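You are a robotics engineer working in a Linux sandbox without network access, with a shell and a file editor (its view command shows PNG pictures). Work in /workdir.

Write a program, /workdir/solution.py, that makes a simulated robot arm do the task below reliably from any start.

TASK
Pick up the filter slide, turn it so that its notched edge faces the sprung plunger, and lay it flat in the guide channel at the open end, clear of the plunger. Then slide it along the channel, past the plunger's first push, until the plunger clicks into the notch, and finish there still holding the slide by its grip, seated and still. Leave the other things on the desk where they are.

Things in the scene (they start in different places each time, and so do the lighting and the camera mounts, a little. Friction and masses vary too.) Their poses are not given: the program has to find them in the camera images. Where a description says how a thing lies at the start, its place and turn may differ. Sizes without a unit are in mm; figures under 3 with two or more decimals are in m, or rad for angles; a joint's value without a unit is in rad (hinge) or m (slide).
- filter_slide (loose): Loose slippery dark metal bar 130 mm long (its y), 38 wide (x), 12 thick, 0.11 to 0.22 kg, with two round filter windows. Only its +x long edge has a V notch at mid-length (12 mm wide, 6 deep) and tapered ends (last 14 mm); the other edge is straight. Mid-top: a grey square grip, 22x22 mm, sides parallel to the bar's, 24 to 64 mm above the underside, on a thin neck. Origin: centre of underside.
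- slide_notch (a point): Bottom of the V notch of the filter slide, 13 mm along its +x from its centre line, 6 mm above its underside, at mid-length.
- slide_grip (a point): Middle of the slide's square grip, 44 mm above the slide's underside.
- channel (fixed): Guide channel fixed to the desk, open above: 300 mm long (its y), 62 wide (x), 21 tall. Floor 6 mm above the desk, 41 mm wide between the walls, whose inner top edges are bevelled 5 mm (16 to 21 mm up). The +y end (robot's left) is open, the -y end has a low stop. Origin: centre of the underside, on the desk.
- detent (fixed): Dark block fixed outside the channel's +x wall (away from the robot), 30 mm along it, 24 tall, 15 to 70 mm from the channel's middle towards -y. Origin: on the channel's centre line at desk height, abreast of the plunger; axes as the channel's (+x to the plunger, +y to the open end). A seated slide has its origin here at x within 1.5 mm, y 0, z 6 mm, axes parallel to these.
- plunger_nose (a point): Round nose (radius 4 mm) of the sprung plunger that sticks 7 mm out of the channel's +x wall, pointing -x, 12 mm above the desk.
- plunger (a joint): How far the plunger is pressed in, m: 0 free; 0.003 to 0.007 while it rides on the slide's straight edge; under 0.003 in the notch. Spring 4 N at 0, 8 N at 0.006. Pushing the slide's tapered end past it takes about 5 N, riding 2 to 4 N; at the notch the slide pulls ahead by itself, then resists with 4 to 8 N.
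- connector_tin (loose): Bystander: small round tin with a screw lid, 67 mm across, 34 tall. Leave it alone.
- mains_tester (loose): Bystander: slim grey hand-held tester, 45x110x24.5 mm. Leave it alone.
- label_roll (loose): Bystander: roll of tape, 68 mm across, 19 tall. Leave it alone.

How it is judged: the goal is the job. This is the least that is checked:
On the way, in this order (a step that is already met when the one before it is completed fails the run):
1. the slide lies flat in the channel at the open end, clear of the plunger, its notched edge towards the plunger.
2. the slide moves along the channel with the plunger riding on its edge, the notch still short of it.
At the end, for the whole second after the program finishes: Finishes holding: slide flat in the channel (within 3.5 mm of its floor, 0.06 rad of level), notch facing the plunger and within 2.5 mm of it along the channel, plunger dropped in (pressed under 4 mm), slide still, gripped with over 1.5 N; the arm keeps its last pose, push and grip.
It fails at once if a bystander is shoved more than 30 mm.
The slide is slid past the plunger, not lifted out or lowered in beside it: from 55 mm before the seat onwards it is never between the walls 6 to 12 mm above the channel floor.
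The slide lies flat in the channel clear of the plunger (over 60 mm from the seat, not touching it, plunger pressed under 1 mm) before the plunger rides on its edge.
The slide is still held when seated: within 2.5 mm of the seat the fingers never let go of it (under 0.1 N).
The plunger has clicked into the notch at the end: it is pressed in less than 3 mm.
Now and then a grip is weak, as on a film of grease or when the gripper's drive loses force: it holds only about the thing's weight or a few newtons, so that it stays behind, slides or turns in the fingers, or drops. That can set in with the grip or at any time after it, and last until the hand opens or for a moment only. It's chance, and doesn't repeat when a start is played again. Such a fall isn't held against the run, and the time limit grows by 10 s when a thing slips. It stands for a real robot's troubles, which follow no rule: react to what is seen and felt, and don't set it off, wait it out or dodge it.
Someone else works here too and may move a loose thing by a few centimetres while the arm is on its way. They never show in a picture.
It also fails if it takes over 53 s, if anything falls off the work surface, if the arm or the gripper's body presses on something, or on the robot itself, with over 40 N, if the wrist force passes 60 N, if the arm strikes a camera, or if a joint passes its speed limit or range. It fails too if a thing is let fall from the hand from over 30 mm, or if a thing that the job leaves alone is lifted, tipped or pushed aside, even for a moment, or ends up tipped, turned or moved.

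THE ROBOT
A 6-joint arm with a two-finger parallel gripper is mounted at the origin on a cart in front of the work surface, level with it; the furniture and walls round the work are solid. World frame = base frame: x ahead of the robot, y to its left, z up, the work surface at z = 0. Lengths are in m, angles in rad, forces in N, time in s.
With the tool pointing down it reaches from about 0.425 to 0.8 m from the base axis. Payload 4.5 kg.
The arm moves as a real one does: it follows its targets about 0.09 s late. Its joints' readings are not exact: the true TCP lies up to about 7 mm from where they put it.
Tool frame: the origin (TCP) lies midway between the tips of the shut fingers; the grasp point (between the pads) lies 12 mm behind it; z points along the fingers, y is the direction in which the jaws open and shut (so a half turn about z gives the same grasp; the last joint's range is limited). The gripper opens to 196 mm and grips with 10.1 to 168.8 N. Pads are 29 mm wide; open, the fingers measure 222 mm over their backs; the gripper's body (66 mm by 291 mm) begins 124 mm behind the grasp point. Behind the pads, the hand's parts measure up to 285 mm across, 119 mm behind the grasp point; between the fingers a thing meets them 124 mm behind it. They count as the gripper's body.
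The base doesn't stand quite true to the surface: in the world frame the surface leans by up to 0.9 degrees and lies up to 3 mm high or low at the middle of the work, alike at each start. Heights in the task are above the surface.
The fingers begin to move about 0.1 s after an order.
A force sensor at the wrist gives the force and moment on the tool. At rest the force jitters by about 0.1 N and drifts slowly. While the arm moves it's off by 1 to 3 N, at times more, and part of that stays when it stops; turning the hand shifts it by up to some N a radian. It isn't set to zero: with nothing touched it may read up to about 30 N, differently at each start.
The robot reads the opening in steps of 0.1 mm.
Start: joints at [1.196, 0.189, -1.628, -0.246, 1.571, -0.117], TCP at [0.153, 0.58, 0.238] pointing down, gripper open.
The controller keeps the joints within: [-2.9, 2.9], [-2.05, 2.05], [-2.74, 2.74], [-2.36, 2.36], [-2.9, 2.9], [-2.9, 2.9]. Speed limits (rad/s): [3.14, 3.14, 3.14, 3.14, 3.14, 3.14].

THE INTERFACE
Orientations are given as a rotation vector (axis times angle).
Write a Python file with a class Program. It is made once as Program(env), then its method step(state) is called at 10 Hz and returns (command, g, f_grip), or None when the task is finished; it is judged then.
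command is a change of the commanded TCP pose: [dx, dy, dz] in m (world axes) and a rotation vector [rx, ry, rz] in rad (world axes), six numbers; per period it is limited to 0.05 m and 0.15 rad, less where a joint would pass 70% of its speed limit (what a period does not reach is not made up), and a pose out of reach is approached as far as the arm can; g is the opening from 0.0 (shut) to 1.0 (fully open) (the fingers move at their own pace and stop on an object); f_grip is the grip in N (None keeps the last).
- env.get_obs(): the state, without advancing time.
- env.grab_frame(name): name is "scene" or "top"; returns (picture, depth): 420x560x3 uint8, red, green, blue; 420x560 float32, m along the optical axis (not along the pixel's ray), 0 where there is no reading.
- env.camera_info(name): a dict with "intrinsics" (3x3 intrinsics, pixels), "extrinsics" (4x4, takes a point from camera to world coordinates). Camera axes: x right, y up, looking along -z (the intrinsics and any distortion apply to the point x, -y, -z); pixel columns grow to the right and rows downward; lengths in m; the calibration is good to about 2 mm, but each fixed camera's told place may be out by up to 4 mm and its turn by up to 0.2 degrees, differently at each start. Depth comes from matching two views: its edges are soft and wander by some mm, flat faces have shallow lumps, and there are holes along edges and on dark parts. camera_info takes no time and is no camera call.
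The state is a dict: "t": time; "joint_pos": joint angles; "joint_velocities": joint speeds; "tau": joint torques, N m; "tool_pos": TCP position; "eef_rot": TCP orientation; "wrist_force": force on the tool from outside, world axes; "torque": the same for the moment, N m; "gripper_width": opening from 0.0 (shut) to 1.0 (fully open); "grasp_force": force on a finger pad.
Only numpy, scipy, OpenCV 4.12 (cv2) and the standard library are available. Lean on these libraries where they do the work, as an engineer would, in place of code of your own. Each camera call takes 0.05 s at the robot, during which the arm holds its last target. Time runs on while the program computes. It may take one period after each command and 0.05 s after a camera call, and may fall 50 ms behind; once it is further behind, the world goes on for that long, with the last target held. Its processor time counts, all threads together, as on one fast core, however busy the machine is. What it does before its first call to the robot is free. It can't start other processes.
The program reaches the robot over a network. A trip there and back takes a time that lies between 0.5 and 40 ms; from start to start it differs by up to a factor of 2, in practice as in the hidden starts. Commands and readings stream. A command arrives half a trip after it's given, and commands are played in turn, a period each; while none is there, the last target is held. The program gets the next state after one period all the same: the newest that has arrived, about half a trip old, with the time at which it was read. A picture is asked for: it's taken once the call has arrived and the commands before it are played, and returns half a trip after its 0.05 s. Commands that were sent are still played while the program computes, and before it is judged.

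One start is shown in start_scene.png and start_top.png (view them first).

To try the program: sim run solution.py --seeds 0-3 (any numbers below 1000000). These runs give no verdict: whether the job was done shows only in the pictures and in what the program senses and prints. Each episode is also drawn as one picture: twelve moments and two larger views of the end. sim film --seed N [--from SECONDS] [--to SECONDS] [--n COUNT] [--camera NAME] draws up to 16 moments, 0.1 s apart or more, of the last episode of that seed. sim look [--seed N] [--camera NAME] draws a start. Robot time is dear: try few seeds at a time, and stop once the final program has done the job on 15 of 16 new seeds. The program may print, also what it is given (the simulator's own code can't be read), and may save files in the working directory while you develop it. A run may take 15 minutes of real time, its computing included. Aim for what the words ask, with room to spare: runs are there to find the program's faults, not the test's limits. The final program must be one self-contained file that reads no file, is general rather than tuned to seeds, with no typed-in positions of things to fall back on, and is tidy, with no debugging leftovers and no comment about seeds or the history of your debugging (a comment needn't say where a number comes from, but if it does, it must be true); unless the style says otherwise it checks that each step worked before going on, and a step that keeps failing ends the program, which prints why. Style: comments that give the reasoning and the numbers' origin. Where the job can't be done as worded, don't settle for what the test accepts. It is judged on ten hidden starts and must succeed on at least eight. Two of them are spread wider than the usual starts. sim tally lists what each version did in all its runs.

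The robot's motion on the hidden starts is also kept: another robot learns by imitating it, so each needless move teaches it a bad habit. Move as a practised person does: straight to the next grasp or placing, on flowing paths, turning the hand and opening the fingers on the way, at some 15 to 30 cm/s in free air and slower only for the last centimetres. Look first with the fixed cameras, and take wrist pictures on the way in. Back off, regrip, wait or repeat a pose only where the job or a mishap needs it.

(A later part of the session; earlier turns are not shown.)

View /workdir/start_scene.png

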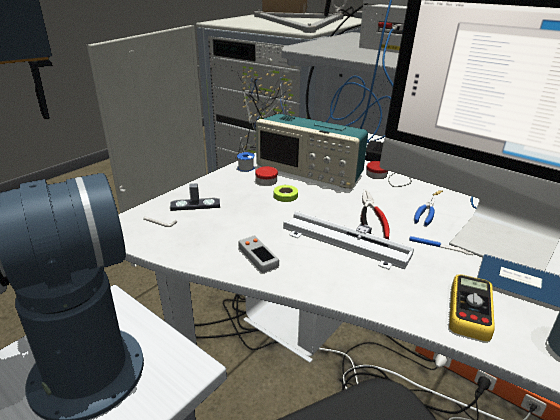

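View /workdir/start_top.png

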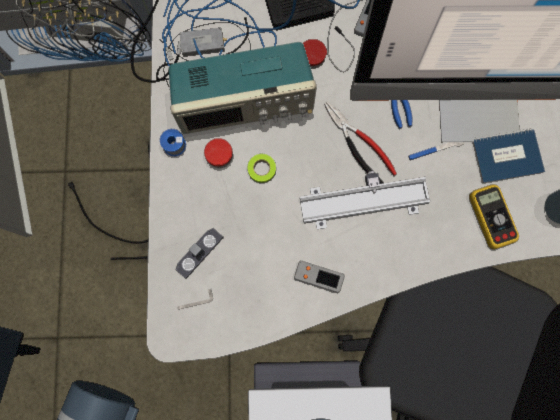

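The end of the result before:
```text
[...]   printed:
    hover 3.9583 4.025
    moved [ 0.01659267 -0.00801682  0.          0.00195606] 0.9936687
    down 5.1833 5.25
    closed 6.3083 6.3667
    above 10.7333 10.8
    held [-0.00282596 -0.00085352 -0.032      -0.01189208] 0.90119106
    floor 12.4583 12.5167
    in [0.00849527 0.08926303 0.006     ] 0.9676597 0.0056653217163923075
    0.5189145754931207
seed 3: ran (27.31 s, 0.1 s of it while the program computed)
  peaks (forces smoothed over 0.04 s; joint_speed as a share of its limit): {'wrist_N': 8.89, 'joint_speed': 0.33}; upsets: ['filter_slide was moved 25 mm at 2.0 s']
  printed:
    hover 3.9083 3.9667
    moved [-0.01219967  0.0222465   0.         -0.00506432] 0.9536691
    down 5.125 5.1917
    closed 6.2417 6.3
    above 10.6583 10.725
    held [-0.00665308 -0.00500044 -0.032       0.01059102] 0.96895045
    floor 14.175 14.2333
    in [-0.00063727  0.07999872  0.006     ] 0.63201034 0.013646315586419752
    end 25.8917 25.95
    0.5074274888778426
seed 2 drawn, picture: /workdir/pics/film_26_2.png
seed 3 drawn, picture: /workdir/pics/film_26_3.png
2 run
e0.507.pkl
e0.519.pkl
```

```bash
cd /workdir; cat > sh.py <<'E'
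import sys,pickle
from vision import *
import types
class U(pickle.Unpickler):
    def find_class(s,m,n):
        return Camera if n=='Camera' else super().find_class(m,n)
np.set_printoptions(suppress=True,linewidth=200)
rows=[]
for f in sys.argv[1:]:
    log,fr,C,ch,sl,de=U(open(f,'rb')).load()
    Rc=turn(ch[3]);F0=log[0][4]
    for i,(tag,t,c,p,F,T,gf,w,q) in enumerate(log):
        if tag in('app','carry') and i%4: continue
        print(f'{tag:11s} {t:5.2f}',((c[:3]-ch[:3])@Rc*1e3).round(1),((p-c[:3])@Rc*1e3).round(1),((F-F0)@Rc).round(1),((T-log[0][5])@Rc).round(2),round(gf,1),round(w,1))
    for n,j in(('scene',1),('top',2)):
        r=[]
        for x in fr:
            u,v=C[n].project(x[3]).astype(int);r.append(cv2.resize(x[j][0][v-55:v+35,u-50:u+50],None,fx=3.2,fy=3.2,interpolation=cv2.INTER_CUBIC))
        rows.append(np.hstack(r+[0*r[0]]*(6-len(r))))
cv2.imwrite('pics/a.png',np.vstack(rows)[...,::-1])
E
python3 sh.py log/e0.519.pkl log/e0.507.pkl
```

View /workdir/pics/a.png

View /workdir/pics/film_26_3.png

```text
app          0.00 [-512.8  671.6  242.2] [0. 0. 0.] [0. 0. 0.] [0. 0. 0.] 0.0 196.0
app          0.66 [-499.9  658.1  236.7] [-5.   5.3  2.2] [-0.6  1.   0.2] [0.07 0.04 0.  ] 0.0 141.0
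app          1.06 [-465.4  621.9  222. ] [-8.8  9.7  4.3] [-0.5 -0.4  0.6] [0.07 0.03 0.  ] 0.0 70.7
app          1.46 [-415.8  569.9  200.8] [-11.6  12.8   5.6] [ 0.4  0.7 -1.3] [0.1  0.01 0.  ] 0.0 70.0
app          1.86 [-357.4  508.6  175.9] [-13.1  14.4   6.3] [ 0.2 -0.3 -0.5] [ 0.12 -0.01  0.01] 0.0 70.0
app          2.26 [-296.6  444.7  149.9] [-13.2  14.4   6.3] [-0.1 -0.2  0.1] [ 0.14 -0.06  0.01] 0.0 70.0
app          2.66 [-239.8  385.1  125.7] [-11.6  13.1   6.6] [-1.  -0.1 -0.8] [ 0.16 -0.1   0.01] 0.0 70.0
app          3.06 [-193.4  336.4  105.8] [-8.9 10.1  5.5] [-0.4 -1.   0.2] [ 0.17 -0.13  0.03] 0.0 70.0
app          3.46 [-163.8  305.3   93.2] [-4.8  5.6  3. ] [ 0.2 -0.3  0.1] [ 0.17 -0.16  0.04] 0.0 70.0
app          3.86 [-156.4  297.5   90. ] [-0.5  0.4  0.2] [ 0.1 -0.5  0.4] [ 0.19 -0.17  0.03] 0.0 70.0
down         3.96 [-156.4  297.5   90. ] [-0.3  0.3  0.2] [-0.2 -0.1  0.2] [ 0.2  -0.14  0.04] 0.0 70.0
down         4.18 [-155.9  297.4   88.4] [-0.2  0.6  1.9] [-0.8 -0.2  0.6] [ 0.2  -0.12  0.03] 0.0 70.0
down         4.28 [-154.5  297.    84. ] [-0.2  1.   4.8] [0.5 0.3 1.3] [ 0.23 -0.14  0.04] 0.0 70.0
down         4.38 [-152.5  296.5   77.5] [-1.   1.1  6.6] [-0.4 -0.3  0.6] [ 0.21 -0.12  0.04] 0.0 70.0
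down         4.48 [-150.1  295.9   69.6] [-1.6  1.1  7.6] [-0.8  0.1  0.8] [ 0.21 -0.12  0.04] 0.0 70.0
down         4.58 [-147.4  295.2   61. ] [-1.9  1.1  8.2] [-0.3 -0.1  0.4] [ 0.21 -0.13  0.03] 0.0 70.0
down         4.68 [-144.8  294.6   52.4] [-2.   1.1  8.2] [-0.2 -0.7  0.9] [ 0.21 -0.14  0.03] 0.0 70.0
down         4.78 [-142.4  294.    44.5] [-1.9  1.   7.6] [ 0.2 -0.1 -0.2] [ 0.2  -0.14  0.03] 0.0 70.0
down         4.88 [-140.4  293.5   38. ] [-1.6  0.9  6.4] [ 0.8 -0.6  0.2] [ 0.2  -0.15  0.04] 0.0 70.0
down         4.98 [-139.   293.1   33.6] [-1.1  0.7  4.6] [-0.  -0.6 -1.6] [ 0.2  -0.15  0.03] 0.0 70.0
down         5.08 [-138.5  293.    32. ] [-0.5  0.5  2.1] [ 0.3 -0.3 -1.2] [ 0.2  -0.15  0.03] 0.0 70.0
close        5.18 [-138.5  293.    32. ] [0.  0.4 0.6] [ 0.2 -0.5 -0.5] [ 0.2  -0.15  0.03] 0.0 70.0
close        5.41 [-138.5  293.    32. ] [0.2 0.4 0.6] [-0.  -0.2  0.2] [ 0.21 -0.15  0.03] 0.0 70.0
close        5.51 [-138.5  293.    32. ] [0.2 0.4 0.6] [-0.2 -0.4  0.3] [ 0.2  -0.15  0.02] 0.0 57.9
close        5.61 [-138.5  293.    32. ] [0.1 0.4 0.6] [ 0.  -0.4  0.1] [ 0.22 -0.15  0.03] 0.0 37.1
close        5.71 [-138.5  293.    32. ] [0.1 0.4 0.6] [-0.1 -0.4  1.2] [ 0.36 -0.02  0.02] 40.0 21.7
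close        5.81 [-138.5  293.    32. ] [0.1 0.4 0.6] [-0.3 -0.1  1.3] [0.39 0.03 0.03] 40.0 21.7
close        5.91 [-138.5  293.    32. ] [0.1 0.4 0.6] [-0.2  0.   1.3] [0.39 0.04 0.03] 40.0 21.7
close        6.01 [-138.5  293.    32. ] [0.1 0.4 0.6] [-0.4 -0.1  1.4] [0.4  0.03 0.03] 40.0 21.7
close        6.11 [-138.5  293.    32. ] [0.1 0.4 0.6] [-0.3 -0.1  1.2] [0.38 0.03 0.02] 40.0 21.7
close        6.21 [-138.5  293.    32. ] [0.1 0.4 0.6] [-0.3 -0.1  1.3] [0.39 0.04 0.03] 40.0 21.7
lift         6.31 [-138.5  293.    32. ] [0.1 0.4 0.6] [-0.5 -0.   1.2] [0.39 0.03 0.03] 40.0 21.7
lift         6.53 [-138.5  293.    33.7] [-0.   0.3 -1.1] [1.3 0.1 0.6] [ 0.38 -0.27  0.01] 40.0 21.7
lift         6.63 [-138.5  293.    38.2] [-1.2 -0.1 -4.5] [-0.9 -0.7 -2.7] [ 0.19 -0.1   0.03] 40.0 21.7
lift         6.73 [-138.5  293.    44.7] [-0.8 -0.  -6. ] [ 0.8  0.1 -2.5] [ 0.21 -0.14  0.03] 40.0 21.7
lift         6.83 [-138.5  293.    52. ] [-0.3  0.1 -6.4] [ 0.6 -0.2 -1.3] [ 0.22 -0.15  0.03] 40.0 21.7
lift         6.93 [-138.5  293.    59.3] [-0.1  0.1 -6.3] [ 0.1 -0.2 -0.9] [ 0.21 -0.15  0.04] 40.0 21.7
lift         7.03 [-138.5  293.    65.8] [ 0.   0.1 -5.5] [-0.2  0.1 -1.2] [ 0.21 -0.15  0.03] 40.0 21.7
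lift         7.13 [-138.5  293.    70.3] [ 0.1  0.  -3.9] [ 0.7 -0.  -0.9] [ 0.21 -0.15  0.04] 40.0 21.7
carry        7.43 [-136.9  290.6   71.9] [-1.1  2.   0.5] [-0.4 -0.1 -1.4] [ 0.25 -0.1   0.04] 40.0 21.7
carry        7.83 [-125.7  273.3   71.1] [-3.2  5.3  0.9] [-0.3 -1.3 -1.5] [ 0.23 -0.13  0.04] 40.0 21.7
carry        8.23 [-106.4  243.6   69.7] [-4.6  7.6  0.9] [-0.4 -0.1 -1.2] [ 0.24 -0.17  0.04] 40.0 21.7
carry        8.63 [-82.2 206.4  67.9] [-5.3  8.9  1. ] [ 0.5 -0.5 -2. ] [ 0.24 -0.2   0.05] 40.0 21.7
carry        9.03 [-56.3 166.6  66.1] [-5.3  9.   1.1] [-0.6 -0.2 -1.9] [ 0.25 -0.25  0.06] 40.0 21.7
carry        9.43 [-32.1 129.4  64.3] [-4.9  8.1  0.9] [ 0.9  0.8 -0.7] [ 0.25 -0.29  0.06] 40.0 21.7
carry        9.83 [-12.8  99.7  62.9] [-3.6  6.1  0.8] [ 0.5 -0.3 -1.9] [ 0.23 -0.33  0.07] 40.0 21.7
carry       10.23 [-1.6 82.4 62.1] [-1.6  3.   0.6] [-0.3 -1.1 -1.2] [ 0.22 -0.35  0.08] 40.0 21.7
carry       10.63 [-0. 80. 62.] [0.1 0.5 0.5] [-0.4 -0.4 -1.8] [ 0.25 -0.34  0.08] 40.0 21.7
fix         10.73 [-0. 80. 62.] [0.1 0.5 0.5] [-0.3 -0.2 -1.5] [ 0.25 -0.35  0.07] 40.0 21.7
fix         10.96 [ 0.3 80.1 61.2] [-0.3  0.4  1.1] [ 0.1 -0.5 -1.1] [ 0.25 -0.35  0.08] 40.0 21.7
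fix         11.06 [ 0.9 80.3 59.2] [-0.7  0.2  2. ] [-0.3 -0.4 -1.1] [ 0.25 -0.33  0.09] 40.0 21.7
fix         11.16 [ 1.6 80.6 56.8] [-0.5 -0.2  2.6] [-0.2 -0.2 -1.1] [ 0.22 -0.34  0.08] 40.0 21.7
fix         11.26 [ 2.3 80.8 54.8] [-0.3 -0.3  2.5] [-0.  -0.2 -1.4] [ 0.24 -0.35  0.08] 40.0 21.7
lower       11.36 [ 2.5 80.9 54. ] [ 0.1 -0.1  1.6] [-0.2 -0.7 -1.8] [ 0.25 -0.35  0.08] 40.0 21.7
lower       11.46 [ 2.5 80.9 53. ] [0.4 0.2 1.6] [-0.2 -0.3 -1.2] [ 0.25 -0.35  0.08] 40.0 21.7
lower       11.56 [ 2.5 80.9 52. ] [0.3 0.3 1.6] [-0.1 -0.4 -1.4] [ 0.26 -0.33  0.08] 40.0 21.7
lower       11.66 [ 2.5 80.9 51. ] [0.2 0.4 1.5] [-0.2 -0.2 -1.4] [ 0.25 -0.34  0.08] 40.0 21.7
lower       11.76 [ 2.5 80.9 50. ] [0.2 0.4 1.5] [ 0.2  0.  -1.2] [ 0.24 -0.33  0.08] 40.0 21.7
lower       11.86 [ 2.5 80.9 49. ] [0.1 0.5 1.5] [ 0.2 -0.4 -1.2] [ 0.25 -0.34  0.09] 40.0 21.7
lower       11.96 [ 2.5 80.9 48. ] [0.1 0.4 1.4] [ 0.  -0.2 -0.9] [ 0.24 -0.33  0.08] 40.0 21.7
floor       12.06 [ 2.5 80.9 47. ] [0.1 0.5 1.4] [-3.6 -0.5  4.2] [0.23 0.68 0.09] 40.0 21.7
floor       12.16 [ 2.5 80.9 47. ] [-0.   0.5  0.5] [-0.1 -0.1 -1.9] [ 0.25 -0.33  0.08] 40.0 21.7
floor       12.26 [ 2.5 80.9 47. ] [0.  0.5 0.4] [-0.6 -0.4 -1.3] [ 0.25 -0.16  0.1 ] 40.0 21.7
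floor       12.36 [ 2.5 80.9 47. ] [0.  0.5 0.5] [-0.7 -0.1 -1.5] [ 0.26 -0.14  0.12] 40.0 21.7
app          0.00 [-326.7  665.5  242.5] [0. 0. 0.] [0. 0. 0.] [0. 0. 0.] 0.0 196.0
app          0.61 [-312.6  654.4  236.9] [-5.4  4.5  2.1] [-0.9  0.6  0.4] [ 0.06  0.04 -0.  ] 0.0 141.0
app          1.01 [-274.9  624.5  222.2] [-9.9  8.2  3.9] [-0.3  0.5 -0.6] [ 0.06  0.03 -0.01] 0.0 70.7
app          1.41 [-220.7  581.5  201. ] [-13.   10.8   5.2] [ 0.3 -0.3 -0.9] [ 0.05  0.02 -0.01] 0.0 70.0
app          1.81 [-156.9  530.9  176. ] [-14.4  12.2   7.1] [ 0.3 -0.6 -0.7] [ 0.03  0.01 -0.01] 0.0 70.0
app          2.21 [-90.4 478.3 150. ] [-14.5  12.3   7.1] [-0.2 -0.2 -0.4] [ 0.02 -0.01 -0.  ] 0.0 70.0
app          2.61 [-28.3 429.1 125.7] [-13.6  10.6   5.7] [ 0.  -0.1 -1.4] [ 0.02 -0.02  0.  ] 0.0 70.0
app          3.01 [ 22.5 388.9 105.9] [-10.6   8.2   4.5] [-0.6 -0.5 -0.5] [ 0.   -0.04  0.  ] 0.0 70.0
app          3.41 [ 54.9 363.2  93.2] [-6.   4.5  2.7] [-0.1 -0.4 -0.4] [-0.01 -0.06  0.02] 0.0 70.0
app          3.81 [ 63.  356.8  90. ] [-0.1  0.5  0.6] [ 0.1  0.  -0.4] [ 0.   -0.05  0.01] 0.0 70.0
down         3.91 [ 63.  356.8  90. ] [0.  0.4 0.6] [-0.4  0.2 -0.4] [ 0.03 -0.02  0.01] 0.0 70.0
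down         4.12 [ 62.7 357.4  88.4] [ 0.7 -0.1  2.1] [-0.5 -0.  -0.1] [0.02 0.01 0.02] 0.0 70.0
down         4.22 [ 61.8 359.1  84. ] [ 2.  -1.2  5. ] [ 0.6 -0.3  0.8] [-0.02 -0.05  0.02] 0.0 70.0
down         4.33 [ 60.6 361.7  77.5] [ 2.1 -2.1  6.6] [ 0.  -0.7 -0.3] [-0.   -0.02  0.02] 0.0 70.0
down         4.42 [ 59.  364.8  69.6] [ 2.  -2.5  7.6] [-0.2 -0.   0.2] [ 0.01 -0.02  0.03] 0.0 70.0
down         4.53 [ 57.4 368.1  61. ] [ 1.9 -2.7  8. ] [-0.3  0.1  0.1] [ 0.02 -0.01  0.02] 0.0 70.0
down         4.62 [ 55.7 371.5  52.4] [ 1.7 -2.7  7.9] [-0.8  0.4 -0. ] [ 0.03 -0.01  0.01] 0.0 70.0
down         4.72 [ 54.2 374.6  44.5] [ 1.5 -2.4  7.3] [-0.2  0.4 -0.7] [ 0.03 -0.    0.02] 0.0 70.0
down         4.83 [ 52.9 377.1  38. ] [ 1.2 -2.   6.2] [-0.5  0.6 -0.8] [ 0.04 -0.01  0.01] 0.0 70.0
down         4.92 [ 52.1 378.9  33.6] [ 0.8 -1.3  4.4] [-0.1 -0.  -1.6] [0.04 0.   0.02] 0.0 70.0
down         5.03 [ 51.7 379.5  32. ] [ 0.4 -0.4  2. ] [ 0.  -0.1 -1.4] [0.04 0.01 0.02] 0.0 70.0
close        5.12 [ 51.7 379.5  32. ] [0.2 0.2 0.6] [ 0.1 -0.1 -0.7] [ 0.04 -0.01  0.02] 0.0 70.0
close        5.34 [ 51.7 379.5  32. ] [0.3 0.3 0.6] [-0.1 -0.1 -0.6] [ 0.02 -0.01  0.02] 0.0 70.0
close        5.44 [ 51.7 379.5  32. ] [0.3 0.3 0.6] [ 0.  -0.  -0.4] [ 0.03 -0.03  0.01] 0.0 57.9
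close        5.54 [ 51.7 379.5  32. ] [0.3 0.3 0.6] [ 0.1 -0.1 -0.5] [ 0.03 -0.03  0.01] 0.0 37.1
close        5.64 [ 51.7 379.5  32. ] [0.3 0.5 0.7] [-0.9 -0.7  2.4] [0.13 0.06 0.03] 39.9 21.8
close        5.74 [ 51.7 379.5  32. ] [0.3 0.5 0.7] [-0.5 -0.5  2.1] [0.14 0.05 0.04] 39.9 21.8
close        5.84 [ 51.7 379.5  32. ] [0.3 0.5 0.7] [-0.5 -0.7  2.1] [0.14 0.07 0.04] 39.9 21.8
close        5.94 [ 51.7 379.5  32. ] [0.4 0.5 0.7] [-0.5 -0.4  2.1] [0.14 0.07 0.03] 39.9 21.8
close        6.04 [ 51.7 379.5  32. ] [0.3 0.5 0.7] [-0.6 -0.6  2.2] [0.13 0.06 0.04] 39.9 21.8
close        6.14 [ 51.7 379.5  32. ] [0.4 0.5 0.7] [-0.4 -0.5  2. ] [0.14 0.06 0.03] 39.9 21.8
lift         6.24 [ 51.7 379.5  32. ] [0.3 0.5 0.7] [-0.6 -0.6  2.3] [0.14 0.06 0.03] 39.9 21.8
lift         6.46 [ 51.7 379.5  33.7] [ 0.2  0.5 -1.1] [1.6 0.3 2.7] [ 0.48 -0.55 -0.03] 40.0 21.8
lift         6.56 [ 51.7 379.5  38.2] [-1.1 -0.  -4.9] [-0.5 -0.1 -3.4] [0.01 0.02 0.02] 39.9 21.7
lift         6.66 [ 51.7 379.5  44.7] [-1.4 -0.2 -7. ] [-0.4  0.7 -3.5] [ 0.03 -0.01  0.01] 39.9 21.7
lift         6.76 [ 51.7 379.5  52. ] [-0.6  0.1 -6.9] [ 0.5  0.5 -2.5] [ 0.04 -0.04  0.01] 39.9 21.7
lift         6.86 [ 51.7 379.5  59.3] [-0.1  0.3 -6.4] [-0.3  0.5 -2.9] [ 0.03 -0.02  0.02] 39.9 21.7
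lift         6.96 [ 51.7 379.5  65.8] [ 0.1  0.4 -5.3] [-0.1  0.4 -2.2] [ 0.03 -0.02  0.02] 39.9 21.7
lift         7.06 [ 51.7 379.5  70.3] [ 0.2  0.5 -3.5] [ 0.2 -0.3 -1.8] [ 0.03 -0.03  0.02] 39.9 21.7
carry        7.36 [ 51.2 376.1  71.9] [0.6 3.2 1. ] [-0.1  0.4 -2.3] [ 0.11 -0.06  0.02] 39.9 21.7
carry        7.76 [ 47.  351.9  71.1] [1.2 7.7 0.8] [-0.8  0.1 -2.4] [ 0.07 -0.02  0.01] 39.9 21.7
carry        8.16 [ 39.7 310.   69.7] [ 1.9 11.1  0.9] [-0.6 -0.3 -2.4] [ 0.05 -0.02 -0.  ] 39.9 21.7
carry        8.56 [ 30.7 257.7  67.9] [ 2.2 12.9  1. ] [ 1.1 -0.1 -2.7] [ 0.04 -0.03 -0.  ] 39.9 21.7
carry        8.96 [ 21.  201.8  66.1] [ 2.3 13.1  1.1] [ 1.3 -0.4 -2.7] [ 0.02 -0.03 -0.01] 39.9 21.7
carry        9.36 [ 12.  149.5  64.3] [ 2.2 11.8  1. ] [-0.9 -0.2 -1.7] [ 0.01 -0.03  0.01] 39.9 21.7
carry        9.76 [  4.8 107.6  62.9] [1.7 8.9 0.9] [-0.  -0.1 -1.5] [-0.02 -0.02  0.04] 39.9 21.7
carry       10.16 [ 0.6 83.4 62.1] [0.9 4.4 0.8] [-0.1 -0.7 -2.8] [-0.03 -0.03  0.04] 39.9 21.7
carry       10.56 [ 0. 80. 62.] [0.2 0.5 0.6] [-0.4  0.  -2.5] [ 0.01 -0.03  0.05] 39.9 21.7
fix         10.66 [ 0. 80. 62.] [0.2 0.5 0.6] [-0.4 -0.2 -2.3] [ 0.02 -0.03  0.04] 39.9 21.7
fix         10.88 [ 0.7 80.4 61.2] [-0.3 -0.   1.5] [-0.6 -0.2 -2.1] [0.02 0.01 0.04] 39.9 21.7
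fix         10.97 [ 2.3 81.5 59.2] [-1.4 -0.9  2.6] [-0.4 -0.5 -2.3] [-0.01  0.02  0.05] 39.9 21.7
fix         11.07 [ 4.3 82.7 56.8] [-1.8 -1.2  2.8] [-0.3 -0.1 -2.8] [ 0.01 -0.02  0.04] 39.9 21.7
fix         11.18 [ 5.9 83.8 54.8] [-1.5 -0.9  2.4] [-0.1 -0.  -2.8] [ 0.02 -0.05  0.05] 39.9 21.7
lower       11.28 [ 6.6 84.2 54. ] [-0.7 -0.3  1.4] [-0.1 -0.1 -3.1] [ 0.04 -0.06  0.04] 39.9 21.7
lower       11.38 [ 6.6 84.2 53. ] [0.  0.2 1.4] [-0.1  0.1 -2.5] [ 0.03 -0.03  0.04] 39.9 21.7
lower       11.47 [ 6.6 84.2 52. ] [0.6 0.3 1.7] [-0.5 -0.1 -2.8] [ 0.02 -0.02  0.05] 39.9 21.7
lower       11.57 [ 6.6 84.2 51. ] [0.9 0.2 2. ] [-0.4 -0.1 -2.3] [ 0.02 -0.05  0.04] 39.9 21.7
lower       11.68 [ 6.6 84.2 50. ] [0.6 0.3 1.7] [-0.4 -0.4 -2.5] [ 0.01 -0.02  0.05] 39.9 21.7
lower       11.78 [ 6.6 84.2 49. ] [0.4 0.3 1.6] [-0.4 -0.4 -2.6] [ 0.01 -0.03  0.06] 39.9 21.7
lower       11.88 [ 6.6 84.2 48. ] [0.3 0.4 1.5] [-0.  -0.2 -2.5] [ 0.02 -0.02  0.05] 39.9 21.7
lower       11.97 [ 6.6 84.2 47. ] [0.3 0.4 1.5] [-0.  -0.1 -2.8] [ 0.01 -0.03  0.05] 39.9 21.7
lower       12.07 [ 6.6 84.2 46. ] [0.2 0.4 1.5] [-0.1 -0.5 -2.7] [ 0.01 -0.04  0.04] 39.9 21.7
lower       12.18 [ 6.6 84.2 45. ] [0.2 0.4 1.4] [ 0.1 -0.2 -2.2] [ 0.01 -0.04  0.05] 39.9 21.7
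lower       12.28 [ 6.6 84.2 44. ] [0.2 0.4 1.4] [-0.1 -0.2 -2.2] [ 0.02 -0.04  0.05] 39.9 21.7
lower       12.38 [ 6.6 84.2 43. ] [0.2 0.4 1.4] [-0.3 -0.2 -2.3] [ 0.02 -0.03  0.04] 39.9 21.7
lower       12.47 [ 6.6 84.2 42. ] [0.2 0.5 1.4] [-0.4 -0.5 -2.5] [ 0.01 -0.03  0.05] 39.9 21.7
lower       12.57 [ 6.6 84.2 41.6] [0.1 0.5 0.9] [-0.  -0.  -2.6] [ 0.02 -0.03  0.05] 39.9 21.7
lower       12.68 [ 6.6 84.2 41.2] [0.2 0.5 0.9] [ 0.  -0.1 -2.6] [ 0.02 -0.03  0.05] 39.9 21.7
lower       12.78 [ 6.6 84.2 40.8] [0.2 0.5 0.9] [-0.1 -0.3 -2.5] [ 0.02 -0.04  0.05] 39.9 21.7
lower       12.88 [ 6.6 84.2 40.4] [0.2 0.5 0.9] [-0.3 -0.1 -2.5] [ 0.02 -0.03  0.05] 39.9 21.7
lower       12.97 [ 6.6 84.2 40. ] [0.2 0.5 0.9] [-0.  -0.1 -2.6] [ 0.02 -0.03  0.05] 39.9 21.7
lower       13.07 [ 6.6 84.2 39.6] [0.2 0.5 0.9] [-0.3 -0.3 -2.6] [ 0.01 -0.02  0.05] 39.9 21.7
lower       13.18 [ 6.6 84.2 39.2] [0.2 0.5 0.9] [-0.  -0.1 -2.5] [ 0.01 -0.03  0.04] 39.9 21.7
lower       13.28 [ 6.6 84.2 38.8] [0.2 0.5 0.9] [-0.5 -0.6 -2.5] [ 0.02 -0.03  0.05] 39.9 21.7
lower       13.38 [ 6.6 84.2 38.4] [0.2 0.5 0.9] [ 0.1 -0.3 -2.3] [ 0.02 -0.03  0.06] 39.9 21.7
lower       13.47 [ 6.6 84.2 38. ] [0.2 0.5 0.9] [-0.1 -0.3 -2.5] [ 0.02 -0.04  0.05] 39.9 21.7
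lower       13.57 [ 6.6 84.2 37.6] [0.2 0.4 0.9] [-0.2 -0.  -2.8] [ 0.03 -0.03  0.05] 39.9 21.7
lower       13.68 [ 6.6 84.2 37.2] [0.3 0.4 1. ] [-0.5 -0.2 -0.6] [0.15 0.12 0.07] 39.8 21.7
floor       13.78 [ 6.6 84.2 36.8] [0.6 0.3 1.3] [-1.2 -0.4  2.7] [0.31 0.3  0.11] 39.8 21.7
floor       13.88 [ 6.6 84.2 36.8] [0.8 0.3 1.2] [-1.6 -0.5  4.9] [0.4  0.47 0.14] 39.8 21.7
floor       13.97 [ 6.6 84.2 36.8] [0.8 0.3 1.2] [-1.9 -0.3  5.4] [0.42 0.54 0.14] 39.8 21.7
floor       14.07 [ 6.6 84.2 36.8] [0.8 0.2 1.2] [-1.8 -0.4  5.5] [0.43 0.53 0.15] 39.8 21.7
slide 121.7 14.18 [ 6.6 84.2 36.8] [0.8 0.3 1.2] [-1.7 -0.5  5.6] [0.43 0.53 0.15] 39.8 21.7
slide 119.7 14.39 [ 6.6 82.2 37. ] [0.9 2.2 1. ] [-0.4  1.5  3.6] [0.83 0.09 0.05] 39.8 21.7
slide 117.7 14.49 [ 6.6 80.2 37.1] [0.9 2.5 0.9] [0.1 1.4 3.2] [ 0.75 -0.    0.04] 39.8 21.7
slide 115.7 14.59 [ 6.6 78.2 37.2] [0.7 2.5 0.7] [-0.2  1.3  5.2] [ 0.97 -0.02  0.03] 39.8 21.7
slide 113.7 14.69 [ 6.6 76.2 37.3] [0.5 2.6 0.4] [-0.3  1.9  7. ] [ 1.23 -0.01  0.04] 39.9 21.7
slide 111.7 14.79 [ 6.6 74.2 37.5] [0.4 2.7 0.2] [-0.3  2.   8. ] [ 1.36 -0.01  0.03] 39.9 21.7
slide 109.7 14.89 [ 6.6 72.2 37.7] [ 0.4  2.8 -0. ] [-0.2  1.8  8. ] [ 1.3  -0.04  0.03] 39.9 21.7
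slide 107.7 14.99 [ 6.6 70.2 37.9] [ 0.2  2.8 -0.2] [-0.1  1.6  6.5] [ 1.15 -0.06  0.02] 39.9 21.7
slide 105.7 15.09 [ 6.6 68.2 38.1] [ 0.   2.8 -0.3] [-0.2  1.   5.5] [ 1.01 -0.07  0.04] 39.8 21.7
slide 103.7 15.19 [ 6.6 66.2 38.2] [-0.1  2.8 -0.5] [0.4 1.2 5. ] [ 0.89 -0.07  0.04] 39.8 21.7
slide 101.7 15.29 [ 6.6 64.2 38.4] [-0.3  2.8 -0.6] [-0.2  0.7  3.9] [ 0.75 -0.1   0.04] 39.8 21.7
slide 99.7  15.39 [ 6.6 62.2 38.5] [-0.5  2.5 -0.6] [0.4 0.8 1.4] [ 0.48 -0.08  0.04] 39.8 21.7
slide 97.7  15.49 [ 6.6 60.2 38.6] [-0.7  2.2 -0.5] [ 0.1 -0.  -0.9] [ 0.21 -0.06  0.05] 39.8 21.7
slide 95.7  15.59 [ 6.6 58.2 38.6] [-0.7  2.  -0.4] [-0.2 -0.3 -2.8] [ 0.01 -0.03  0.05] 39.9 21.7
slide 93.7  15.69 [ 6.6 56.2 38.6] [-0.5  1.9 -0.1] [ 0.5 -0.2 -2.4] [ 0.02 -0.05  0.04] 39.9 21.7
slide 91.7  15.79 [ 6.6 54.2 38.6] [-0.2  1.9  0.2] [ 0.5 -0.2 -2.5] [ 0.02 -0.04  0.05] 39.9 21.7
slide 89.7  15.89 [ 6.6 52.2 38.6] [-0.1  1.9  0.4] [ 0.1 -0.5 -2.5] [ 0.01 -0.04  0.06] 39.9 21.7
slide 87.7  15.99 [ 6.6 50.2 38.6] [0.  1.9 0.5] [ 0.2 -0.6 -2.7] [ 0.02 -0.05  0.05] 39.9 21.7
slide 85.7  16.09 [ 6.6 48.2 38.6] [0.2 1.8 0.7] [-0.6 -0.3 -3.1] [ 0.01 -0.03  0.04] 39.9 21.7
slide 83.7  16.19 [ 6.6 46.2 38.5] [0.3 1.9 0.9] [-0.1 -0.5 -2.4] [ 0.02 -0.04  0.05] 39.9 21.7
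slide 81.7  16.29 [ 6.6 44.2 38.5] [0.4 1.9 1.1] [-0.2 -0.3 -2. ] [ 0.01 -0.03  0.05] 39.9 21.7
slide 79.7  16.39 [ 6.6 42.2 38.5] [0.4 2.  1.2] [-0.4 -0.5 -2.1] [ 0.01 -0.05  0.05] 39.9 21.7
slide 77.7  16.49 [ 6.6 40.2 38.5] [0.4 2.  1. ] [-0.3 -0.3 -2.6] [ 0.02 -0.04  0.05] 39.9 21.7
slide 75.7  16.59 [ 6.6 38.2 38.5] [0.3 2.1 0.8] [-0.3  0.1 -2.5] [ 0.02 -0.03  0.05] 39.9 21.7
slide 73.7  16.69 [ 6.6 36.2 38.5] [0.2 2.1 0.7] [-0.5 -0.5 -2.5] [ 0.02 -0.03  0.05] 39.9 21.7
slide 71.7  16.79 [ 6.6 34.2 38.5] [0.2 2.1 0.6] [-0.2 -0.  -2.6] [ 0.01 -0.04  0.05] 39.9 21.7
slide 69.7  16.89 [ 6.6 32.2 38.5] [0.2 2.1 0.6] [-0.5  0.2 -2.8] [ 0.01 -0.03  0.05] 39.9 21.7
slide 67.7  16.99 [ 6.6 30.2 38.5] [0.2 2.1 0.6] [ 0.  -0.2 -2.3] [ 0.01 -0.03  0.06] 39.9 21.7
slide 65.7  17.09 [ 6.6 28.2 38.5] [0.2 2.1 0.6] [ 0.1  0.3 -2. ] [ 0.01 -0.04  0.05] 39.9 21.7
slide 63.7  17.19 [ 6.6 26.2 38.5] [0.2 2.1 0.5] [ 0.4  0.2 -2.3] [ 0.02 -0.03  0.05] 39.9 21.7
slide 61.7  17.29 [ 6.6 24.2 38.5] [0.2 2.1 0.6] [ 0.3 -0.3 -2.7] [ 0.   -0.04  0.05] 39.9 21.7
slide 59.7  17.39 [ 6.6 22.2 38.5] [0.2 2.1 0.6] [-0.2 -0.2 -2.4] [ 0.01 -0.04  0.05] 39.9 21.7
slide 57.7  17.49 [ 6.6 20.2 38.5] [0.2 2.1 0.5] [-0.1  0.  -2.9] [ 0.02 -0.03  0.04] 39.9 21.7
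slide 55.7  17.59 [ 6.6 18.2 38.4] [-0.   2.3  0.4] [-1.6  1.3 -2.5] [ 0.39  0.48 -0.04] 39.9 21.7
slide 53.7  17.69 [ 6.6 16.2 38.4] [-0.4  2.7  0. ] [-3.6  2.6 -1.8] [ 0.89  1.16 -0.15] 39.9 21.7
slide 51.7  17.79 [ 6.6 14.2 38.4] [-0.6  2.9 -0.2] [-4.2  3.7 -2.3] [ 1.09  1.32 -0.17] 39.8 21.7
slide 49.7  17.89 [ 6.6 12.2 38.4] [-0.6  3.  -0.2] [-5.1  3.8 -2.3] [ 1.2   1.48 -0.19] 39.8 21.7
slide 47.7  17.99 [ 6.6 10.2 38.4] [-0.7  3.1 -0.3] [-5.1  4.1 -2.3] [ 1.31  1.61 -0.19] 39.8 21.7
slide 45.7  18.09 [ 6.5  8.2 38.4] [-0.8  3.3 -0.4] [-5.5  4.5 -2.2] [ 1.42  1.58 -0.23] 39.8 21.7
slide 43.7  18.19 [ 6.5  6.2 38.4] [-0.7  3.2 -0.4] [-4.6  3.3 -2.4] [ 1.28  1.61 -0.23] 39.8 21.7
slide 41.7  18.29 [ 6.5  4.2 38.4] [-0.7  3.  -0.3] [-4.9  2.2 -2.2] [ 0.64  1.61 -0.2 ] 39.9 21.7
slide 39.7  18.39 [ 6.4  2.2 38.4] [-0.7  2.9 -0.3] [-5.3  1.4 -2.2] [ 0.63  1.58 -0.2 ] 39.9 21.7
slide 37.7  18.49 [ 6.4  0.2 38.4] [-0.6  2.9 -0.3] [-4.8  1.6 -2.2] [ 0.65  1.55 -0.19] 39.9 21.7
slide 35.7  18.59 [ 6.3 -1.8 38.4] [-0.6  2.9 -0.2] [-4.7  2.1 -2.3] [ 0.65  1.5  -0.18] 39.9 21.7
slide 33.7  18.69 [ 6.3 -3.8 38.4] [-0.6  2.8 -0.2] [-5.2  2.3 -2.7] [ 0.66  1.47 -0.18] 39.8 21.7
slide 31.7  18.79 [ 6.3 -5.8 38.4] [-0.6  2.8 -0.2] [-4.7  2.3 -2.5] [ 0.67  1.43 -0.18] 39.9 21.7
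slide 29.7  18.89 [ 6.2 -7.8 38.4] [-0.5  2.8 -0.2] [-4.4  2.1 -2.4] [ 0.67  1.4  -0.18] 39.8 21.7
slide 27.7  18.99 [ 6.2 -9.8 38.4] [-0.5  2.8 -0.1] [-4.5  2.1 -2.5] [ 0.68  1.37 -0.17] 39.9 21.7
slide 25.7  19.09 [  6.2 -11.8  38.4] [-0.5  2.8 -0.1] [-4.8  1.8 -2.6] [ 0.67  1.42 -0.17] 39.9 21.7
slide 23.7  19.19 [  6.1 -13.8  38.4] [-0.5  2.8 -0.1] [-4.8  1.8 -2.5] [ 0.67  1.38 -0.18] 39.9 21.7
slide 21.7  19.29 [  6.1 -15.8  38.4] [-0.4  2.8 -0.1] [-4.6  1.7 -2.4] [ 0.68  1.37 -0.17] 39.9 21.7
slide 19.7  19.39 [  6.1 -17.8  38.4] [-0.4  2.8 -0. ] [-4.6  1.6 -2.5] [ 0.67  1.41 -0.17] 39.8 21.7
slide 17.7  19.49 [  6.1 -19.8  38.4] [-0.4  2.7 -0. ] [-4.4  1.7 -2.5] [ 0.68  1.37 -0.17] 39.9 21.7
slide 15.7  19.59 [  6.  -21.8  38.4] [-0.4  2.7 -0. ] [-4.4  1.8 -2.3] [ 0.67  1.39 -0.17] 39.8 21.7
slide 13.7  19.69 [  6.  -23.8  38.4] [-0.3  2.7 -0. ] [-4.2  2.1 -2.1] [ 0.68  1.36 -0.17] 39.8 21.7
slide 11.7  19.79 [  6.  -25.8  38.4] [-0.3  2.7  0. ] [-4.2  1.4 -2.2] [ 0.67  1.4  -0.16] 39.9 21.7
slide 11.2  19.89 [  6.  -27.8  38.4] [-0.3  2.7  0. ] [-4.4  2.  -2.1] [ 0.68  1.36 -0.15] 39.9 21.7
slide 10.7  19.99 [  5.9 -28.3  38.4] [-0.3  1.4  0.1] [-4.6  1.8 -2.4] [ 0.59  1.39 -0.14] 39.9 21.7
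slide 10.2  20.09 [  5.9 -28.8  38.3] [-0.2  1.   0.2] [-5.1  1.7 -2.4] [ 0.55  1.51 -0.13] 39.9 21.7
slide 9.7   20.19 [  5.9 -29.3  38.3] [-0.2  1.   0.2] [-5.   1.6 -2.4] [ 0.55  1.48 -0.14] 39.8 21.7
slide 9.2   20.29 [  5.8 -29.8  38.3] [-0.2  1.   0.2] [-5.1  1.7 -2.6] [ 0.59  1.44 -0.14] 39.9 21.7
slide 8.7   20.39 [  5.8 -30.3  38.3] [-0.1  1.   0.3] [-5.1  1.4 -2.6] [ 0.57  1.4  -0.14] 39.9 21.7
slide 8.2   20.49 [  5.7 -30.8  38.3] [-0.1  1.   0.3] [-5.   1.5 -2.4] [ 0.54  1.47 -0.12] 39.9 21.7
slide 7.7   20.59 [  5.7 -31.3  38.3] [-0.   1.   0.3] [-4.6  1.6 -2.5] [ 0.53  1.43 -0.13] 39.9 21.7
slide 7.2   20.69 [  5.7 -31.8  38.3] [-0.   0.9  0.3] [-4.8  1.6 -2.6] [ 0.57  1.4  -0.13] 39.8 21.7
slide 6.7   20.79 [  5.6 -32.3  38.3] [0.  0.9 0.4] [-4.9  1.5 -2.7] [ 0.6   1.45 -0.12] 39.9 21.7
slide 6.2   20.89 [  5.6 -32.8  38.3] [0.  0.9 0.4] [-4.7  1.5 -2.3] [ 0.57  1.41 -0.13] 39.9 21.7
slide 5.7   20.99 [  5.6 -33.3  38.3] [0.1 0.9 0.4] [-4.8  1.7 -2.5] [ 0.55  1.44 -0.12] 39.9 21.7
slide 5.2   21.09 [  5.5 -33.8  38.3] [0.1 0.9 0.5] [-4.8  1.3 -2.7] [ 0.55  1.41 -0.12] 39.9 21.7
slide 4.7   21.19 [  5.5 -34.3  38.3] [0.2 0.9 0.5] [-4.5  2.  -2.5] [ 0.57  1.42 -0.12] 39.9 21.7
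slide 4.2   21.29 [  5.5 -34.8  38.3] [0.2 0.9 0.5] [-4.9  1.6 -2.2] [ 0.57  1.41 -0.12] 39.9 21.7
slide 3.7   21.39 [  5.5 -35.3  38.3] [0.2 0.8 0.5] [-4.6  1.6 -2.2] [ 0.61  1.4  -0.11] 39.9 21.7
slide 3.2   21.49 [  5.4 -35.8  38.3] [0.2 0.8 0.6] [-4.3  1.7 -2.2] [ 0.58  1.37 -0.11] 39.9 21.7
slide 2.7   21.59 [  5.4 -36.3  38.3] [0.2 0.8 0.6] [-4.6  1.4 -2.3] [ 0.55  1.35 -0.12] 39.9 21.7
slide 2.2   21.69 [  5.4 -36.8  38.2] [0.2 0.8 0.6] [-4.2  1.6 -2.2] [ 0.54  1.3  -0.12] 39.9 21.7
slide 1.7   21.79 [  5.3 -37.3  38.2] [0.3 0.7 0.6] [-4.   1.  -2.3] [ 0.36  1.23 -0.13] 39.9 21.7
slide 1.2   21.89 [  5.3 -37.8  38.2] [0.3 0.5 0.7] [-3.7  0.3 -2.3] [ 0.17  1.21 -0.13] 39.9 21.7
slide 0.7   21.99 [  5.3 -38.3  38.2] [0.3 0.4 0.7] [-3.7 -0.  -2.7] [-0.03  1.12 -0.14] 39.9 21.7
slide 0.2   22.09 [  5.3 -38.8  38.2] [0.3 0.2 0.8] [-3.6 -1.4 -2.6] [-0.35  1.07 -0.14] 39.9 21.7
slide -0.3  22.19 [  5.3 -39.3  38.2] [ 0.2 -1.1  1.1] [-2.  -7.5 -2.1] [-2.21  0.57 -0.07] 39.9 21.8
slide -0.8  22.29 [  5.3 -39.8  38.2] [ 0.3 -1.4  1.2] [-2.9 -6.1 -1.4] [-1.85  0.85 -0.07] 39.9 21.8
slide -1.3  22.39 [  5.3 -40.3  38.2] [ 0.3 -1.3  1.2] [-3.4 -4.4 -1. ] [-1.35  0.97 -0.07] 39.9 21.8
slide -1.8  22.49 [  5.3 -40.8  38.3] [ 0.3 -1.1  1.1] [-2.5 -4.  -2.3] [-1.2   0.69 -0.05] 39.9 21.7
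slide -2.3  22.59 [  5.3 -41.3  38.3] [ 0.3 -0.7  1.1] [-2.7 -4.2 -1.5] [-1.26  0.85 -0.05] 39.9 21.7
slide -2.8  22.69 [  5.3 -41.8  38.3] [ 0.3 -0.1  0.9] [-2.4 -4.3 -2.1] [-1.25  0.69 -0.09] 39.9 21.7
slide -3.3  22.79 [  5.3 -42.3  38.3] [0.3 0.3 0.7] [-2.3 -3.5 -1.9] [-1.09  0.71 -0.1 ] 39.9 21.7
slide -3.8  22.89 [  5.3 -42.8  38.3] [0.3 0.7 0.6] [-2.6 -2.5 -1.5] [-0.81  0.76 -0.09] 39.9 21.7
slide -4.3  22.99 [  5.3 -43.3  38.3] [0.3 1.1 0.5] [-1.3 -2.4 -3. ] [-0.71  0.42 -0.07] 39.9 21.7
slide -4.8  23.09 [  5.3 -43.8  38.3] [0.4 1.2 0.6] [-1.2 -1.4 -2.4] [-0.4   0.41  0.03] 39.9 21.7
slide -5.3  23.19 [  5.3 -44.3  38.3] [0.5 1.4 0.6] [-0.4 -0.3 -2.5] [-0.13  0.17  0.04] 39.9 21.7
slide -5.8  23.29 [  5.3 -44.8  38.3] [0.6 1.5 0.7] [-0.2  0.8 -2.1] [0.25 0.13 0.06] 39.9 21.7
slide -6.3  23.39 [  5.3 -45.3  38.3] [0.4 1.6 0.5] [-0.6  1.4 -2.2] [0.48 0.28 0.06] 39.9 21.7
slide -6.8  23.49 [  5.3 -45.8  38.3] [0.2 1.8 0.3] [-0.7  3.2 -2.4] [ 1.07  0.25 -0.08] 39.8 21.7
slide -7.3  23.59 [  5.3 -46.3  38.2] [0.3 2.1 0.3] [-1.1  5.5 -2. ] [ 1.73  0.37 -0.06] 39.8 21.7
slide -7.8  23.69 [  5.3 -46.8  38.2] [0.3 2.4 0.2] [-0.6  6.1 -3.1] [ 1.96  0.18 -0.09] 39.8 21.7
slide -8.3  23.79 [  5.3 -47.3  38.2] [0.3 2.6 0.2] [-1.   7.  -2.6] [ 2.15  0.27 -0.07] 39.8 21.7
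back        23.89 [  5.3 -47.8  38.2] [0.3 2.8 0.1] [-0.8  7.9 -2.3] [ 2.38  0.28 -0.07] 39.8 21.7
back        23.99 [  5.3 -47.7  38.2] [0.3 2.5 0. ] [-1.   7.1 -2.6] [ 2.25  0.25 -0.09] 39.8 21.7
back        24.09 [  5.3 -47.4  38.2] [0.3 2.1 0. ] [-1.4  5.3 -1.9] [ 1.64  0.4  -0.08] 39.8 21.7
back        24.19 [  5.3 -47.   38.2] [0.3 1.6 0.1] [-1.4  5.2 -1.2] [ 1.59  0.4  -0.08] 39.8 21.7
back        24.29 [  5.3 -46.5  38.2] [0.3 1.1 0.1] [-0.9  4.8 -2.6] [ 1.52  0.18 -0.12] 39.8 21.7
back        24.39 [  5.3 -45.9  38.2] [0.2 0.5 0.1] [-0.7  5.1 -1.4] [ 1.56  0.22 -0.1 ] 39.8 21.7
back        24.49 [  5.3 -45.2  38.2] [ 0.3 -0.1  0.1] [-1.1  4.  -1.7] [ 1.26  0.29 -0.07] 39.8 21.7
back        24.59 [  5.3 -44.5  38.2] [ 0.2 -0.6  0.1] [-0.1  2.3 -2.3] [ 0.77  0.01 -0.1 ] 39.9 21.7
back        24.69 [  5.3 -43.8  38.2] [ 0.2 -0.8  0.3] [-0.1  1.7 -2.2] [ 0.62  0.03 -0.09] 39.9 21.7
back        24.79 [  5.3 -43.   38.2] [ 0.2 -0.7  0.5] [ 0.1  1.3 -2.7] [ 0.44 -0.15 -0.02] 39.9 21.7
back        24.89 [  5.3 -42.3  38.2] [ 0.3 -1.   0.7] [ 0.1 -0.3 -2.6] [-0.01 -0.11  0.03] 39.9 21.7
back        24.99 [  5.3 -41.6  38.2] [ 0.2 -0.9  0.7] [ 0.1 -0.3 -2.6] [-0.19 -0.11 -0.  ] 39.9 21.7
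back        25.09 [  5.3 -41.   38.2] [ 0.2 -1.1  0.8] [ 0.5 -2.7 -2.7] [-0.84 -0.17 -0.06] 39.9 21.7
back        25.19 [  5.3 -40.5  38.2] [ 0.1 -1.4  0.8] [ 1.  -5.  -3.7] [-1.58 -0.38 -0.04] 39.9 21.8
back        25.29 [  5.3 -40.1  38.2] [ 0.2 -1.5  0.9] [ 1.4 -6.  -3.5] [-1.93 -0.4  -0.01] 39.9 21.8
back        25.39 [  5.3 -39.9  38.2] [ 0.2 -1.6  1. ] [ 1.2 -6.3 -3.5] [-1.98 -0.41 -0.01] 39.9 21.8
back        25.49 [  5.3 -39.8  38.2] [ 0.2 -1.4  1. ] [ 1.3 -6.  -3.4] [-1.82 -0.41 -0.02] 39.9 21.8
back        25.59 [  5.3 -39.8  38.2] [ 0.2 -1.3  0.9] [ 1.3 -5.3 -3.4] [-1.62 -0.47 -0.02] 39.9 21.8
back        25.69 [  5.3 -39.8  38.2] [ 0.2 -1.2  1. ] [ 1.2 -5.5 -2.6] [-1.63 -0.39 -0.03] 39.9 21.8
back        25.79 [  5.3 -39.8  38.2] [ 0.1 -1.2  0.9] [ 1.2 -5.4 -2.6] [-1.64 -0.41 -0.03] 39.9 21.8
```

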